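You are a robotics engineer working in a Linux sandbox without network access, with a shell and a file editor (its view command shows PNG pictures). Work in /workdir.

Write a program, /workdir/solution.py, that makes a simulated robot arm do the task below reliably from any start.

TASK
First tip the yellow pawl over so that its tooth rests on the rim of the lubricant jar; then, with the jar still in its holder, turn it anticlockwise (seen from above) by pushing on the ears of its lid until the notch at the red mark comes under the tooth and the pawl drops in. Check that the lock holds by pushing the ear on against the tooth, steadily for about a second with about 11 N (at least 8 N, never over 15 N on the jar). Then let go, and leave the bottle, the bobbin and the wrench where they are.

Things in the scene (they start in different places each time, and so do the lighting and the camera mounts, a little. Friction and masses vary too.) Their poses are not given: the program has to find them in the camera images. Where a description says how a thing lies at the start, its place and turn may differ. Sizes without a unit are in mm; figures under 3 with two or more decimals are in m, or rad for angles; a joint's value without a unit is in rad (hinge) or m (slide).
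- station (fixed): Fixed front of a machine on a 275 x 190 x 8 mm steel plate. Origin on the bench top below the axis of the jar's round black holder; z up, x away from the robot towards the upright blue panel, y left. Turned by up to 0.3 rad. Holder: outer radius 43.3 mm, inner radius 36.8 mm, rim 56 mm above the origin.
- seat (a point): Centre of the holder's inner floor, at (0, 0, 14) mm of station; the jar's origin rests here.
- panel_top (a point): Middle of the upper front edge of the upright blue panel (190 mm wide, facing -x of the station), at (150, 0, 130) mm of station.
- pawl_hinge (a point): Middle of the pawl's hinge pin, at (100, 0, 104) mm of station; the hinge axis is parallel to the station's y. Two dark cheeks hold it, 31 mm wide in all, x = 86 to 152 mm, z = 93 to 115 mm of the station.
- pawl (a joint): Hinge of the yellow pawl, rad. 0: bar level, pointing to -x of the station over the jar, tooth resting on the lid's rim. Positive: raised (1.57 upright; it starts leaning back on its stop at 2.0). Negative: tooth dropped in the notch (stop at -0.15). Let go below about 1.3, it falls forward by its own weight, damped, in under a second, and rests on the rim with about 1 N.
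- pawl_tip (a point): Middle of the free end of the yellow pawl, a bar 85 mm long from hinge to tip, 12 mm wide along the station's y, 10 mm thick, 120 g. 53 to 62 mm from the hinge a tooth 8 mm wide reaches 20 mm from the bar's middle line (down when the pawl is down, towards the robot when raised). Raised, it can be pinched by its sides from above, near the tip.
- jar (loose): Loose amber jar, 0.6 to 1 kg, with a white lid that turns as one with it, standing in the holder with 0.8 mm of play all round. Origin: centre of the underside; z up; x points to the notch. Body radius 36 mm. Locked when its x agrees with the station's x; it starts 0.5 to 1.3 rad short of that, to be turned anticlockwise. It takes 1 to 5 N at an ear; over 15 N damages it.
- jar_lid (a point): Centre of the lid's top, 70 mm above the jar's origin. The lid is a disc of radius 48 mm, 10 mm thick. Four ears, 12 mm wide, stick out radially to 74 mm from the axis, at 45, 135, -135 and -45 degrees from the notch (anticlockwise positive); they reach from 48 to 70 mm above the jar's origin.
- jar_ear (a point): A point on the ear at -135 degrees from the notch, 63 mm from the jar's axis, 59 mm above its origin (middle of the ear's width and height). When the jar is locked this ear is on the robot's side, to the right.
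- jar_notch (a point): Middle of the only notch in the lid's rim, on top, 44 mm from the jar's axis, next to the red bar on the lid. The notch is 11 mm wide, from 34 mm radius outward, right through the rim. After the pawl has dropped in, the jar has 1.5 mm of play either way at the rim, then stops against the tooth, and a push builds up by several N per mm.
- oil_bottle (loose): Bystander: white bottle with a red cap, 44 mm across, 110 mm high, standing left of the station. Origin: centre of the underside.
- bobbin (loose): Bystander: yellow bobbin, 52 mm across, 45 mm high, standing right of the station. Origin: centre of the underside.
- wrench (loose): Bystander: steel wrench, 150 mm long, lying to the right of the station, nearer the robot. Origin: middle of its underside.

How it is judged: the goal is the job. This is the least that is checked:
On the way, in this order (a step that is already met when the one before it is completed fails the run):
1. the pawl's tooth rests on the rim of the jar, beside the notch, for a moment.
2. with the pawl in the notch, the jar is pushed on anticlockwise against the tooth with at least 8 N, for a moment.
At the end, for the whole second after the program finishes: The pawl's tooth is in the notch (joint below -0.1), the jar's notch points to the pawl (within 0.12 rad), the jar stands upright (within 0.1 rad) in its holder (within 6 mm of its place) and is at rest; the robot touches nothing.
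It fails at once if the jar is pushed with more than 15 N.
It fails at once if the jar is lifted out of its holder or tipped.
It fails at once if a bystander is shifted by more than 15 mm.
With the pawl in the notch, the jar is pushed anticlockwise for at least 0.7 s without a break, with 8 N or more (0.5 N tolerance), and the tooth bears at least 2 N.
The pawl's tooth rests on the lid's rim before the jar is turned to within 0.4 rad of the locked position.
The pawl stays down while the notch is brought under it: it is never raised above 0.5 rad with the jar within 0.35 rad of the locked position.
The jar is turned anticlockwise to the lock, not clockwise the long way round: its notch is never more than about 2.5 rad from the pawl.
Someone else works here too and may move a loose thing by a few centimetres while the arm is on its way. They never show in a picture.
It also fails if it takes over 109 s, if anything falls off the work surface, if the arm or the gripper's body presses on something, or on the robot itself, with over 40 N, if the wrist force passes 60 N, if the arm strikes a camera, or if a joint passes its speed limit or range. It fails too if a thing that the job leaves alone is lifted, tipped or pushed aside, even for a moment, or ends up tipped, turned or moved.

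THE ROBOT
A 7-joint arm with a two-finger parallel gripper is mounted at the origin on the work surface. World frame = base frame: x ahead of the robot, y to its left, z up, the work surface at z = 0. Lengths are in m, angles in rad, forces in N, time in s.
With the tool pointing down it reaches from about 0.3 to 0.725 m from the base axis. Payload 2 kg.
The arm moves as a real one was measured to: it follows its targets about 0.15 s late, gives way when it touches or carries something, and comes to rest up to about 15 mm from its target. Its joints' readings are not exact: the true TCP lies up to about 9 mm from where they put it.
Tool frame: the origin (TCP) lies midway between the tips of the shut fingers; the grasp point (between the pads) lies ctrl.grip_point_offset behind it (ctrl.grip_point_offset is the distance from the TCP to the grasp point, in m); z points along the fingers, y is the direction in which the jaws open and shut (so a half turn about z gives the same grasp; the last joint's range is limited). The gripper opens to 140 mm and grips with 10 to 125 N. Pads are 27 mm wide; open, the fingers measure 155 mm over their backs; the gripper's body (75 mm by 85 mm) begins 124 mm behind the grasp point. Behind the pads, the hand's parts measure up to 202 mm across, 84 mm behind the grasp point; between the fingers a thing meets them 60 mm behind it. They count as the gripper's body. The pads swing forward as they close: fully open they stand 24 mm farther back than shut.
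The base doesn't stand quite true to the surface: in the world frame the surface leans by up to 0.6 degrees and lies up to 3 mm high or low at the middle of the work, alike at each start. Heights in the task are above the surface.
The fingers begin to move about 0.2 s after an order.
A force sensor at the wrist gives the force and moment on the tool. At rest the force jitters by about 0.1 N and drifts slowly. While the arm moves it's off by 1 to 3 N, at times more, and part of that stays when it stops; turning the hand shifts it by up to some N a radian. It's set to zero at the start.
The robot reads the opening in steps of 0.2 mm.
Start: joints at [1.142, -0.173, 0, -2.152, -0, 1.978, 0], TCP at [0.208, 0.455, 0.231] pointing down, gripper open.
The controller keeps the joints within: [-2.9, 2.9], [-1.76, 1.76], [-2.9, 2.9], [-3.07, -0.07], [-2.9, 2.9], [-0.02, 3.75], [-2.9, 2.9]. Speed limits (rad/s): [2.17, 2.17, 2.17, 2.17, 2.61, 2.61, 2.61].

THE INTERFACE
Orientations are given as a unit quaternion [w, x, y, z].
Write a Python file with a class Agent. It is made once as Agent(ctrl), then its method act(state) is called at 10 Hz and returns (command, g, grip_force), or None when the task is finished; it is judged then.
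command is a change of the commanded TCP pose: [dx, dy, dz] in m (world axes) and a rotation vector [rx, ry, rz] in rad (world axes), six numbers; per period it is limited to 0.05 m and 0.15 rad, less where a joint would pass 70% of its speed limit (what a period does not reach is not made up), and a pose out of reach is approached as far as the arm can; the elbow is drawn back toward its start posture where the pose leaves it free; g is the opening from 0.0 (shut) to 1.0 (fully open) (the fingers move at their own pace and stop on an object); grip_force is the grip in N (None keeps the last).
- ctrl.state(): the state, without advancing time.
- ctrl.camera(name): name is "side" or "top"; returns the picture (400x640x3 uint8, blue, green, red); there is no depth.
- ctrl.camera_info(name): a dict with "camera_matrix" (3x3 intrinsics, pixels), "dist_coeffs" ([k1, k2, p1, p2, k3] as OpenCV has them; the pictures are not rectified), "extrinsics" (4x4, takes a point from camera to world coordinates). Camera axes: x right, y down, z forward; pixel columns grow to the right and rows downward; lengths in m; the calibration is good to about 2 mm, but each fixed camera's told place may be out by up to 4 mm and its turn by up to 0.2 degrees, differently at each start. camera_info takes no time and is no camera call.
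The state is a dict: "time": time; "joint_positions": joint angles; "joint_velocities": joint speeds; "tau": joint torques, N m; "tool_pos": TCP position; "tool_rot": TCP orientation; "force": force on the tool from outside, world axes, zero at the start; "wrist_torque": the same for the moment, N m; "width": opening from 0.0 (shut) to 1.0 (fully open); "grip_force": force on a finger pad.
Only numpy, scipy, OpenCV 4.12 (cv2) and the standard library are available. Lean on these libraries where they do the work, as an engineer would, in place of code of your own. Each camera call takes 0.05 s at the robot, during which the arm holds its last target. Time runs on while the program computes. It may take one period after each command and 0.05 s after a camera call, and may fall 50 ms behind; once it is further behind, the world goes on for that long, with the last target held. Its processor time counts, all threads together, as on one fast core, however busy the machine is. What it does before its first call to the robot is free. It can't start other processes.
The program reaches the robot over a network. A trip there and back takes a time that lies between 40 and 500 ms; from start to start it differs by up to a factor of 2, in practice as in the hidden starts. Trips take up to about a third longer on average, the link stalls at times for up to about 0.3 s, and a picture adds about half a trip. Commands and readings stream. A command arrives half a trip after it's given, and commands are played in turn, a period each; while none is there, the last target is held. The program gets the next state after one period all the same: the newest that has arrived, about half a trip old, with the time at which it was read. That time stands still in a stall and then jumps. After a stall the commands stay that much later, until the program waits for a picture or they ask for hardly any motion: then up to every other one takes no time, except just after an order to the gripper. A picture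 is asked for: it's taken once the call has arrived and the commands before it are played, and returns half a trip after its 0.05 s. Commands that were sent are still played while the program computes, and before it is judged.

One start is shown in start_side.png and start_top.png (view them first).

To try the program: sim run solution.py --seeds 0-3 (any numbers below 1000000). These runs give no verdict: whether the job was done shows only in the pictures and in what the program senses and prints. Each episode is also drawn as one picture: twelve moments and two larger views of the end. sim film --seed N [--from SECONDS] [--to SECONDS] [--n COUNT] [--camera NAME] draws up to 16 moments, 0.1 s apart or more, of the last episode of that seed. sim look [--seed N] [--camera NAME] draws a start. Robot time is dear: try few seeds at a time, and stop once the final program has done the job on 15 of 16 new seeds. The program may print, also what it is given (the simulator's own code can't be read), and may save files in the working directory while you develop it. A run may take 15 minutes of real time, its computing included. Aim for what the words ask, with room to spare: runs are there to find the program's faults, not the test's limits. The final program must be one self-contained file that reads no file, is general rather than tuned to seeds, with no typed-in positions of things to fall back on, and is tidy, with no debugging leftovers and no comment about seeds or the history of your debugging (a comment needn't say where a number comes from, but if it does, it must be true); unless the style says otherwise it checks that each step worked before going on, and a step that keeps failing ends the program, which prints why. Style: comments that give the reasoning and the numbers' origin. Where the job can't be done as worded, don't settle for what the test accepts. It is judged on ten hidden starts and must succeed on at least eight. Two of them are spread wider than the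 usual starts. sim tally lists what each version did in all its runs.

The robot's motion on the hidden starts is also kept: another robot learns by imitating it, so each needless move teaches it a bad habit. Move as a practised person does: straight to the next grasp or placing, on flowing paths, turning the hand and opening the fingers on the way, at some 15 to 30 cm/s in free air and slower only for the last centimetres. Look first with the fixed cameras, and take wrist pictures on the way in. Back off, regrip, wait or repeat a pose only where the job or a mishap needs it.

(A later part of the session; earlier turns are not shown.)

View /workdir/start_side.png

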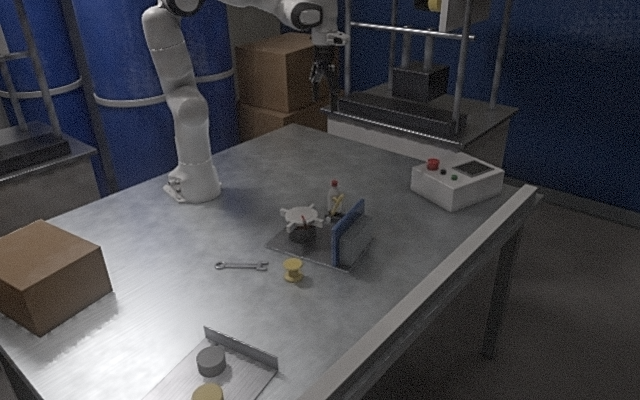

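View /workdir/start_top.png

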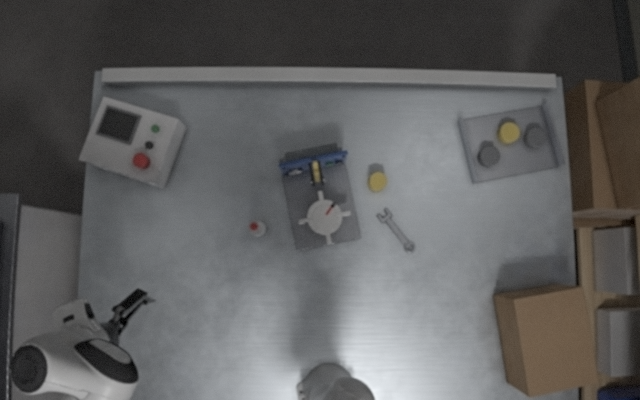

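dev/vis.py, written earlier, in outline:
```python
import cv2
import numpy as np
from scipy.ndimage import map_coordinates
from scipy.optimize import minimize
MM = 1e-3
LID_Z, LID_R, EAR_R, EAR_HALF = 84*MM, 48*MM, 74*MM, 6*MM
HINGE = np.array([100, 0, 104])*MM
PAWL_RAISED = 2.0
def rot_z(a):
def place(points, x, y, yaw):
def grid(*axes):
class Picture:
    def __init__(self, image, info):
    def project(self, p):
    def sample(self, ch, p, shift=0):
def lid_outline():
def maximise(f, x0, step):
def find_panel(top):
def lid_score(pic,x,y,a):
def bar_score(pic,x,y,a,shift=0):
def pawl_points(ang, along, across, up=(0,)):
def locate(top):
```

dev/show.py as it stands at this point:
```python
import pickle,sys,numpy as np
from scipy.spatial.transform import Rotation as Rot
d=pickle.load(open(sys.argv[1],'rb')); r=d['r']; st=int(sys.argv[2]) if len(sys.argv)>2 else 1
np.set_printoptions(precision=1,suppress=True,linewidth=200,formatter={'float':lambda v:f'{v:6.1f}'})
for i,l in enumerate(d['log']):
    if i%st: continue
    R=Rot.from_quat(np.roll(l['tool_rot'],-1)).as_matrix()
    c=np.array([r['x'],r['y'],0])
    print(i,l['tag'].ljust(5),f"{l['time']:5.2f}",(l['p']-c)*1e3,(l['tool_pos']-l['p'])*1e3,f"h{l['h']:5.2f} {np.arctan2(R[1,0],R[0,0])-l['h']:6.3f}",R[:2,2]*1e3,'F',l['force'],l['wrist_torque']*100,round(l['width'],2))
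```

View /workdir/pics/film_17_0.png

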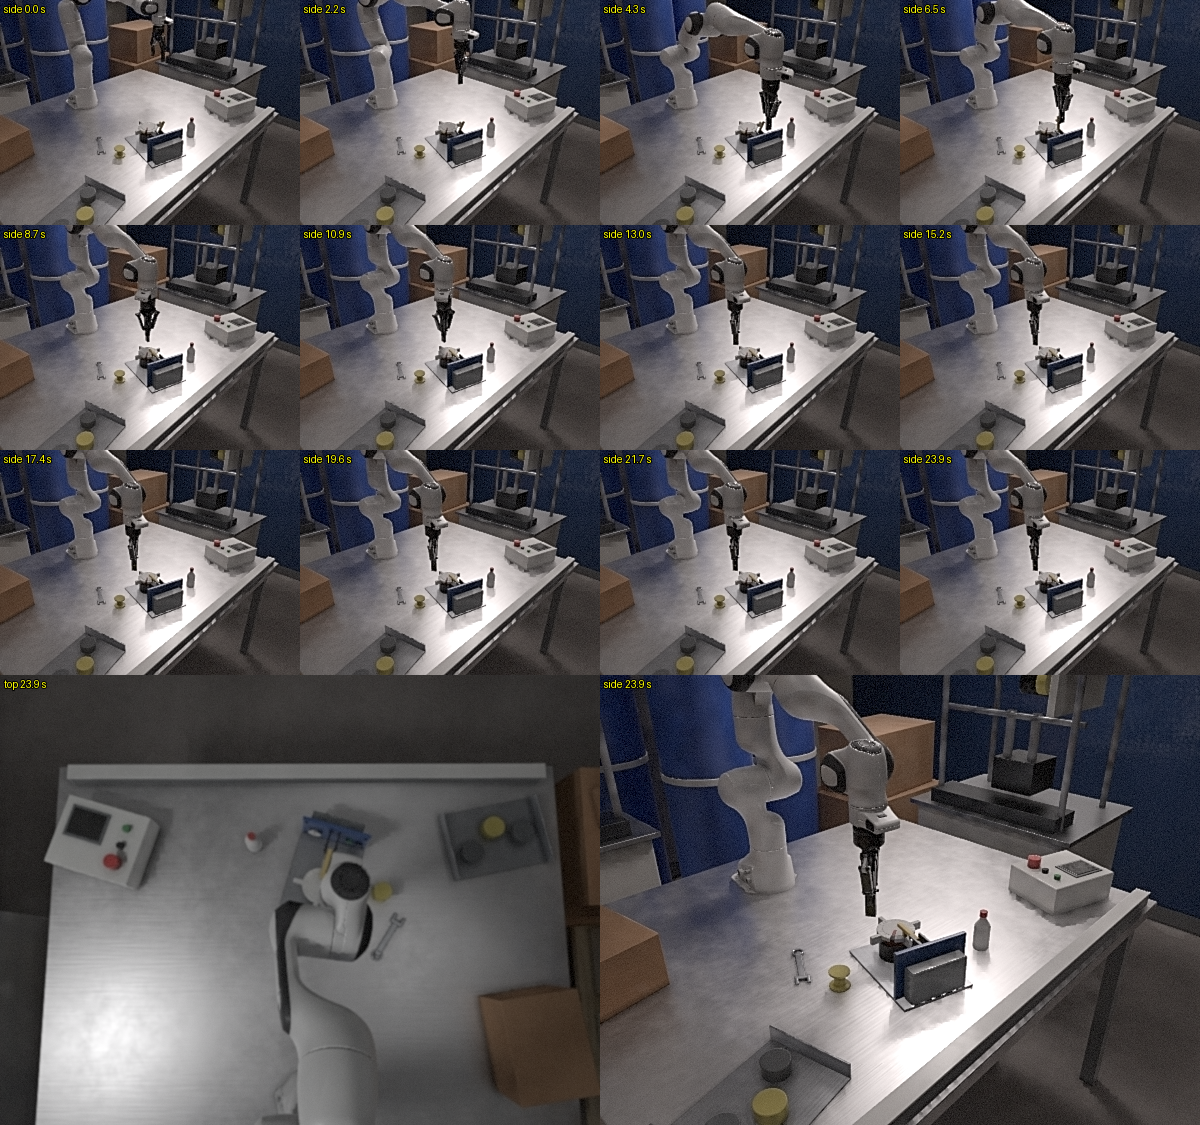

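```bash
cd /workdir; cat > dev/fz.py <<'E'
import sys,pickle; sys.path.insert(0,'dev')
from vis import *
from scipy.spatial.transform import Rotation as Rot
rows=[]
for f in sys.argv[1:]:
    d=pickle.load(open(f,'rb')); r=d['r']; row=[]
    sp=[p for p in d['pics'] if p[0]=='side']
    s=side_shift(Picture(sp[0][1],d['info']['side']),r['x'],r['y'],r['yb'],r['a'])[1][0]; print(f,s)
    for n,im,i in sp[1:]:
        pic=Picture(im,d['info'][n]); l=d['log'][min(i,len(d['log'])-1)]
        R=Rot.from_quat(np.roll(l['tool_rot'],-1)).as_matrix()
        c=pic.project(l['tool_pos'])[0].astype(int)-[45,55]
        z=cv2.resize(im[c[1]:c[1]+90,c[0]:c[0]+90],None,fx=7,fy=7,interpolation=cv2.INTER_CUBIC)
        z=(255*(z/255)**.7).astype(np.uint8)
        pts=grid([-.0135,.0135],[-.0075,.0075],[0,-.03,-.065])@R.T+l['tool_pos']
        for u in pic.project(pts): cv2.circle(z,tuple(np.round((u-c+.5)*7-.5).astype(int)),2,(0,255,0),-1)
        for u in pic.project(pts)+s: cv2.circle(z,tuple(np.round((u-c+.5)*7-.5).astype(int)),2,(0,0,255),-1)
        row.append(z)
    rows.append(np.hstack(row))
cv2.imwrite('dev/z.png',np.vstack(rows))
E
python3 dev/fz.py dev/a*.pkl; python3 dev/show.py dev/a60560.pkl 5;python3 dev/show.py dev/a55903.pkl 5
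```

View /workdir/dev/z.png

```text
dev/a18719.pkl [-1.97701645 -0.02387047]
dev/a55903.pkl [ 1.34195757 -0.25003219]
dev/a60560.pkl [0.57704093 2.04074088]
0 go     0.00 [-320.5  383.4  230.8] [  -2.3    1.6    0.1] h 1.15 -0.003 [  -0.3   -0.6] F [   0.0    0.0    0.0] [   0.5   -1.1    0.3] 1.0
5 go     0.97 [-252.8  335.4  228.6] [ -59.8   43.8    1.3] h 1.24 -0.101 [  -3.6   -1.2] F [  -0.4    1.0   -0.3] [   7.8    8.8    0.5] 0.69
10 go     1.47 [-125.0  244.9  224.4] [ -94.2   69.7    1.1] h 1.43 -0.183 [ -12.6   -5.3] F [   1.5    1.1   -1.3] [  -4.3  -15.1   -0.5] 0.0
15 go     1.97 [  16.7  144.5  219.7] [-111.2   66.1    5.8] h 1.63 -0.200 [  -2.8    7.9] F [  -0.0    1.8    0.8] [  -2.9   -1.7   -0.1] 0.0
20 go     2.47 [ 126.1   67.1  216.1] [ -77.5   45.9    3.6] h 1.79 -0.153 [  35.2   -3.3] F [   0.8   -0.4    0.1] [  -1.8   -0.8   -0.9] 0.0
25 go     2.98 [ 159.1   43.7  212.1] [ -16.3    4.3    2.6] h 1.84 -0.053 [  32.8  -13.5] F [  -0.2    0.1   -0.2] [  -1.4   -2.5   -0.4] 0.0
30 go     3.47 [ 159.1   43.7  164.9] [  -1.3    0.4   37.6] h 1.84 -0.016 [   6.6   -5.1] F [   0.5    0.7    1.0] [   5.9   -6.5   -2.2] 0.0
35 go     3.97 [ 159.1   43.7  162.0] [  -6.2    2.6   -1.4] h 1.84 -0.015 [ -21.8    5.4] F [   0.2    0.6   -0.5] [  -1.0   -8.2    0.3] 0.0
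40 go     4.47 [ 159.1   43.7  162.0] [  -4.8    2.9   -3.1] h 1.84 -0.005 [ -19.8    7.4] F [   0.1    0.4   -0.3] [  -3.8   -8.2    0.1] 0.0
45 tip    5.42 [ 132.9   36.5  162.0] [  22.0   10.1   -3.7] h 1.84  0.004 [ -19.7    8.5] F [   0.3    0.4    0.1] [  -0.6   -8.4   -1.0] 0.0
50 tip    5.92 [  73.7   20.2  162.0] [  51.7   15.8    1.8] h 1.84  0.004 [ -20.9    8.7] F [   1.4    1.6    3.3] [  14.2  -53.0   -0.2] -0.0
55 over   6.42 [  51.8   16.6  159.5] [  11.5    4.4   -0.2] h 1.73  0.115 [ -36.2    9.4] F [   0.5    1.0    0.1] [  -3.8   -5.6    1.0] -0.0
60 over   6.92 [   1.4   22.3  138.6] [  40.6   -0.8   13.2] h 0.82  0.788 [ -35.0   12.5] F [  -0.7    1.0   -0.4] [  -3.3  -13.8    0.1] -0.0
65 over   7.42 [ -54.6   28.6  115.4] [  39.3   -1.3   12.8] h-0.18  1.071 [ -43.3    8.4] F [   0.1   -0.2   -0.2] [  -2.0   -5.5    0.8] -0.0
70 over   7.92 [ -67.6   30.1  110.0] [   1.7    3.3   -1.5] h-0.42  0.596 [ -37.7    6.7] F [  -1.5   -0.5    0.6] [  -0.2    5.1   -3.0] -0.0
75 over   8.43 [ -67.6   30.1  110.0] [  -3.1    3.5   -2.4] h-0.42  0.447 [ -29.0    8.6] F [  -0.5   -0.1    0.1] [   0.1    3.6   -0.8] -0.0
80 arc    9.36 [ -68.8   27.4  110.0] [  -1.9    6.2   -2.3] h-0.38  0.406 [ -28.8    8.0] F [  -0.6    0.1    0.2] [   2.2    2.4    0.3] -0.0
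85 arc    9.87 [ -72.8   13.1  110.0] [   0.1   14.9   -3.3] h-0.18  0.262 [ -30.6    4.4] F [   0.1    0.1    0.1] [   2.8    3.5    0.3] -0.0
90 arc   10.36 [ -74.0   -1.6  110.0] [  -2.1   15.8   -2.7] h 0.02  0.251 [ -29.3    4.4] F [   0.4   -0.1    0.4] [   0.3    2.2   -1.1] -0.0
95 arc   10.86 [ -72.2  -16.3  110.0] [  -4.1   15.7   -2.6] h 0.22  0.250 [ -28.3    5.3] F [  -0.5    0.7    0.5] [  -0.6    2.0    0.1] -0.0
100 arc   11.36 [ -67.5  -30.3  110.0] [  -6.5   15.3   -2.6] h 0.42  0.250 [ -26.6    6.6] F [   0.5    0.4   -0.1] [  -2.9    1.0    1.2] -0.0
105 arc   11.86 [ -60.2  -43.1  110.0] [ -10.6   14.7   -2.2] h 0.62  0.250 [ -21.1    9.0] F [  -0.4    0.1    0.5] [  -3.8   -1.4    0.6] -0.0
110 arc   12.37 [ -50.4  -54.2  110.0] [ -14.5   13.5    1.2] h 0.82  0.254 [ -11.5   11.3] F [  -0.2   -0.2   -0.2] [  -4.6    1.3   -0.0] -0.0
115 rest  12.87 [ -50.4  -54.2  110.0] [  -6.8    4.6    1.0] h 0.82  0.412 [  -9.6    9.7] F [   0.5    0.2   -0.2] [  -4.7   -0.9   -0.2] -0.0
120 rest  13.36 [ -50.4  -54.2  110.0] [  -6.6    3.9    0.9] h 0.82  0.419 [  -9.6    9.2] F [   0.3    0.2    0.2] [  -3.4   -0.6    0.1] -0.0
125 slow  14.31 [ -48.9  -55.6  110.0] [  -8.0    4.8    1.0] h 0.82  0.420 [  -9.3    7.4] F [   0.2    0.4   -0.0] [  -3.3   -0.6    0.3] -0.0
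130 slow  14.80 [ -46.9  -57.2  110.0] [  -8.3    4.3    1.3] h 0.82  0.420 [  -8.3    6.0] F [   0.3    0.3   -0.1] [  -4.0   -0.0   -1.1] -0.0
135 slow  15.30 [ -44.9  -58.8  110.0] [  -8.1    3.9    1.3] h 0.82  0.421 [  -7.6    4.6] F [  -0.1    0.4   -0.3] [  -3.6    0.2    0.6] -0.0
140 slow  15.81 [ -42.8  -60.4  110.0] [  -7.9    3.5    1.2] h 0.82  0.421 [  -6.9    3.4] F [   0.1    0.4   -0.3] [  -3.6    1.5   -0.4] -0.0
145 slow  16.30 [ -40.6  -61.8  110.0] [  -7.8    3.3    1.2] h 0.82  0.421 [  -6.3    2.5] F [  -0.1    0.5    0.1] [  -0.9   -0.0    0.8] -0.0
150 slow  16.81 [ -38.5  -63.2  110.0] [  -7.6    3.0    1.2] h 0.82  0.421 [  -5.5    1.6] F [  -0.2    0.2    0.1] [  -1.8    1.0   -0.5] -0.0
155 slow  17.30 [ -36.2  -64.5  110.0] [  -7.5    2.8    1.2] h 0.82  0.422 [  -4.8    1.0] F [   0.0    0.2    0.1] [  -0.9    0.4   -0.9] -0.0
160 slow  17.80 [ -33.9  -65.8  110.0] [  -7.3    2.6    1.1] h 0.82  0.422 [  -4.0    0.4] F [  -0.0    0.6    0.1] [  -1.0   -0.1    2.4] -0.0
165 rest  18.31 [ -32.5  -66.5  110.0] [  -6.2    2.0    1.1] h 0.82  0.422 [  -3.1   -0.1] F [   0.3   -0.0    0.0] [  -1.8    1.9   -0.1] -0.0
170 rest  18.81 [ -32.5  -66.5  110.0] [  -5.1    1.6    0.9] h 0.82  0.422 [  -3.0   -0.5] F [   0.1    0.0    0.0] [  -1.4    2.1   -0.6] -0.0
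175 back  19.31 [ -33.2  -66.1  110.0] [  -4.5    1.2    0.9] h 0.82  0.422 [  -3.0   -0.7] F [   0.2   -0.2    0.1] [  -2.8   -0.0    0.8] -0.0
180 back  19.81 [ -36.5  -64.4  110.0] [  -1.2    0.2    0.9] h 0.82  0.424 [  -3.0   -1.0] F [   0.1   -0.4   -0.0] [  -1.6    2.0   -0.8] -0.0
185 back  20.29 [ -39.6  -62.5  110.0] [   1.8   -0.2    0.8] h 0.82  0.427 [  -3.2   -1.2] F [   0.1    0.1   -0.2] [  -1.4    1.4    0.2] -0.0
190 back  20.80 [ -42.7  -60.4  110.0] [   2.7   -0.5   -0.9] h 0.82  0.431 [  -7.3   -1.5] F [   0.1   -0.4    0.3] [  -0.5   -0.3   -0.7] -0.0
195 rest  21.31 [ -45.1  -58.7  110.0] [   2.9   -0.4   -2.5] h 0.82  0.435 [ -11.1   -1.9] F [   0.3    0.2    0.0] [   0.6   -0.7   -1.1] -0.0
200 rest  21.80 [ -45.1  -58.7  110.0] [   1.8    0.7   -3.4] h 0.82  0.437 [ -13.0   -2.1] F [   0.3    0.2    0.3] [   0.7   -0.9    0.8] -0.0
0 go     0.00 [-295.6  457.7  230.8] [  -2.1    2.3    0.1] h 1.14 -0.001 [  -0.3   -0.6] F [   0.0    0.0    0.0] [   0.1    0.6   -0.3] 1.0
5 go     1.02 [-231.3  387.4  228.6] [ -55.9   64.8   -0.2] h 1.17 -0.037 [  -5.2   -4.0] F [  -0.7    0.8    0.5] [  13.8    9.6    1.1] 0.69
10 go     1.53 [-109.9  254.7  224.4] [ -86.8  102.7    1.6] h 1.22 -0.071 [ -12.1   -6.4] F [   0.4    0.9   -2.0] [   5.2    1.0   -0.5] 0.0
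15 go     2.02 [  24.7  107.6  219.7] [-105.9  103.4    4.4] h 1.27 -0.079 [ -11.9    9.9] F [  -1.3    1.0   -0.2] [  -5.4    0.8    0.1] 0.0
20 go     2.52 [ 128.6   -5.9  216.1] [ -80.9   71.7    5.0] h 1.31 -0.060 [  19.0   -5.2] F [  -0.1   -1.1    0.9] [  -3.5    4.3    0.4] 0.0
25 go     3.03 [ 160.0  -40.2  212.1] [ -16.3    9.6    3.3] h 1.32 -0.030 [  33.2  -18.0] F [   1.0   -0.9    0.7] [  -4.6    1.0    0.5] 0.0
30 go     3.52 [ 160.0  -40.2  164.9] [  -0.8    0.4   37.7] h 1.32 -0.013 [   6.6   -8.2] F [   0.8    0.2    1.4] [   3.2   -1.6    0.6] 0.0
35 go     4.03 [ 160.0  -40.2  162.0] [  -5.4    3.9   -1.5] h 1.32 -0.012 [ -19.8    8.5] F [   0.2   -0.3   -0.4] [  -0.9   -0.1    0.9] 0.0
40 go     4.53 [ 160.0  -40.2  162.0] [  -3.5    4.0   -4.1] h 1.32 -0.001 [ -17.5   11.8] F [   0.1    0.2    0.4] [  -4.2   -1.9    0.2] 0.0
45 tip    5.47 [ 133.6  -33.6  162.0] [  23.1   -2.3   -3.8] h 1.32  0.008 [ -17.4   13.5] F [   0.2   -0.2    0.1] [  -4.4   -2.4   -1.0] 0.0
50 tip    5.97 [  74.1  -18.6  162.0] [  52.4   -9.4    0.0] h 1.32  0.006 [ -22.3   10.7] F [   1.4   -0.4    3.5] [ -28.7  -56.8    0.1] -0.0
55 over   6.47 [  54.1  -10.5  159.5] [  10.3   -0.7   -0.6] h 1.20  0.131 [ -34.0   15.8] F [   0.0    0.5    0.0] [  -3.1   -0.7    1.3] -0.0
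60 over   6.97 [  20.4   23.2  138.6] [  27.2  -23.1   13.9] h 0.18  0.904 [ -30.6   18.2] F [   0.6   -0.7    0.1] [  -7.5   -6.1   -0.0] -0.0
65 over   7.47 [ -17.0   60.6  115.4] [  25.5  -22.0   12.9] h-0.95  1.297 [ -38.0   14.5] F [   0.5   -1.2    0.5] [  -1.8   -0.0   -0.1] -0.0
70 over   7.98 [ -25.8   69.4  110.0] [   0.0    0.5   -1.7] h-1.22  0.826 [ -34.9   10.1] F [  -1.0    0.2    0.7] [   7.2    8.4   -3.7] -0.0
75 over   8.47 [ -25.8   69.4  110.0] [  -2.8    2.9   -2.7] h-1.22  0.671 [ -29.3   10.0] F [   0.3   -0.5    0.0] [   5.2    4.3   -0.4] -0.0
80 arc    9.43 [ -28.5   68.3  110.0] [  -0.0    4.0   -2.7] h-1.18  0.628 [ -29.3   10.0] F [  -0.0   -0.4   -0.1] [   5.7    4.4    0.3] -0.0
85 arc    9.93 [ -41.5   61.3  110.0] [   7.5    9.3   -3.6] h-0.98  0.480 [ -32.5    5.9] F [  -0.7   -0.9   -0.1] [   6.2    3.4   -0.8] -0.0
90 arc   10.43 [ -52.9   51.8  110.0] [   5.8   10.7   -3.0] h-0.78  0.474 [ -31.7    5.3] F [  -0.3   -0.5   -0.1] [   4.9    2.5    0.1] -0.0
95 arc   10.93 [ -62.1   40.3  110.0] [   4.3   11.8   -2.9] h-0.58  0.473 [ -31.1    4.9] F [  -0.0   -0.5    0.5] [   3.9    4.2    0.0] -0.0
100 arc   11.43 [ -68.9   27.1  110.0] [   2.5   13.0   -2.8] h-0.38  0.473 [ -30.3    5.0] F [   0.3    0.3    0.3] [   1.3    2.9    1.0] -0.0
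105 arc   11.93 [ -72.9   12.9  110.0] [   0.5   14.5   -2.6] h-0.18  0.474 [ -29.5    5.9] F [  -0.1   -0.2    0.4] [   0.1    2.3    0.1] -0.0
110 arc   12.43 [ -74.0   -1.8  110.0] [  -1.7   15.9   -2.5] h 0.02  0.478 [ -28.5    7.5] F [  -0.0   -0.0   -0.1] [  -1.9    1.4    0.9] -0.0
115 arc   12.93 [ -72.1  -16.5  110.0] [  -3.8   16.1   -2.5] h 0.22  0.474 [ -27.4    8.6] F [  -0.5   -0.2    0.0] [  -1.7   -0.3   -1.3] 0.0
120 rest  13.43 [ -70.6  -22.2  110.0] [  -4.2    7.9   -2.3] h 0.30  0.594 [ -22.7   10.5] F [  -0.2   -0.4    0.0] [  -4.3    0.7   -0.8] -0.0
125 rest  13.93 [ -70.6  -22.2  110.0] [  -4.0    4.6   -2.2] h 0.30  0.642 [ -21.4   10.7] F [   0.5   -0.0   -0.1] [  -3.2   -0.6    0.0] -0.0
130 slow  14.88 [ -70.3  -23.2  110.0] [  -4.2    4.2   -1.9] h 0.30  0.645 [ -21.0    5.4] F [   0.2    0.0   -0.1] [  -2.0    0.4    0.6] -0.0
135 slow  15.37 [ -69.4  -25.6  110.0] [  -5.0    4.3   -1.8] h 0.30  0.646 [ -20.6    3.0] F [   0.1    0.3    0.1] [  -3.6    0.1    1.3] -0.0
140 slow  15.88 [ -68.5  -28.1  110.0] [  -5.6    3.6   -1.6] h 0.30  0.647 [ -19.1    0.3] F [  -0.2    0.2    0.2] [  -2.3   -0.6   -0.7] -0.0
145 slow  16.37 [ -67.5  -30.4  110.0] [  -6.3    3.1   -1.4] h 0.30  0.648 [ -17.6   -1.9] F [   0.2   -0.2    0.1] [  -1.0    0.4    0.4] -0.0
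150 slow  16.79 [ -66.3  -32.8  110.0] [  -6.9    3.1   -0.9] h 0.30  0.649 [ -16.3   -3.5] F [  -0.1   -0.5   -0.2] [  -1.9    1.3   -0.8] -0.0
155 slow  17.37 [ -65.2  -35.1  110.0] [  -7.5    2.9   -0.2] h 0.30  0.649 [ -14.9   -5.1] F [  -0.0    0.3   -0.1] [  -2.2    1.7   -1.7] -0.0
160 slow  17.87 [ -63.9  -37.3  110.0] [  -8.0    2.5    0.6] h 0.30  0.650 [ -13.3   -6.5] F [  -0.1   -0.1    0.1] [  -1.7    1.4   -0.7] -0.0
165 slow  18.36 [ -62.5  -39.5  110.0] [  -8.6    2.3    1.3] h 0.30  0.650 [ -11.6   -7.8] F [   0.0    0.1    0.4] [  -1.5    1.2   -0.5] -0.0
170 slow  18.87 [ -61.1  -41.7  110.0] [  -8.8    1.9    1.4] h 0.30  0.651 [ -11.5   -9.0] F [   0.2    0.1    0.0] [   0.8    1.1    0.8] -0.0
175 rest  19.38 [ -61.1  -41.7  110.0] [  -7.4   -0.4    1.4] h 0.30  0.651 [ -11.6  -10.1] F [   0.1    0.1   -0.2] [   0.1    2.6   -0.1] -0.0
180 rest  19.86 [ -61.1  -41.7  110.0] [  -7.3   -0.7    1.3] h 0.30  0.652 [ -11.8  -11.3] F [  -0.0   -0.1   -0.2] [   1.4    3.2    1.2] -0.0
185 back  20.38 [ -62.7  -39.2  110.0] [  -5.7   -3.4    1.3] h 0.30  0.652 [ -11.9  -12.3] F [   0.0   -0.1   -0.4] [   0.9    1.2    0.5] -0.0
190 back  20.87 [ -64.6  -36.0  110.0] [  -3.6   -4.2    1.3] h 0.30  0.656 [ -11.8  -12.2] F [  -0.1   -0.6   -0.1] [   0.1    2.1   -0.7] -0.0
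195 back  21.38 [ -66.3  -32.8  110.0] [  -1.6   -4.5    1.4] h 0.30  0.660 [ -11.6  -11.5] F [   0.1    0.1   -0.1] [   1.2    2.1    0.1] -0.0
200 back  21.87 [ -67.9  -29.4  110.0] [  -0.9   -4.9    0.4] h 0.30  0.664 [ -13.7  -10.7] F [   0.2   -0.8    0.1] [   0.6    1.5   -0.6] -0.0
205 rest  22.37 [ -68.2  -28.7  110.0] [  -1.6   -2.5   -0.5] h 0.30  0.669 [ -15.8  -10.0] F [   0.3   -0.4    0.2] [   1.3    2.1   -0.6] -0.0
210 rest  22.87 [ -68.2  -28.7  110.0] [  -1.8   -2.0   -0.7] h 0.30  0.670 [ -16.2   -9.9] F [  -0.0   -0.6    0.0] [  -0.1    0.9   -0.9] -0.0
```

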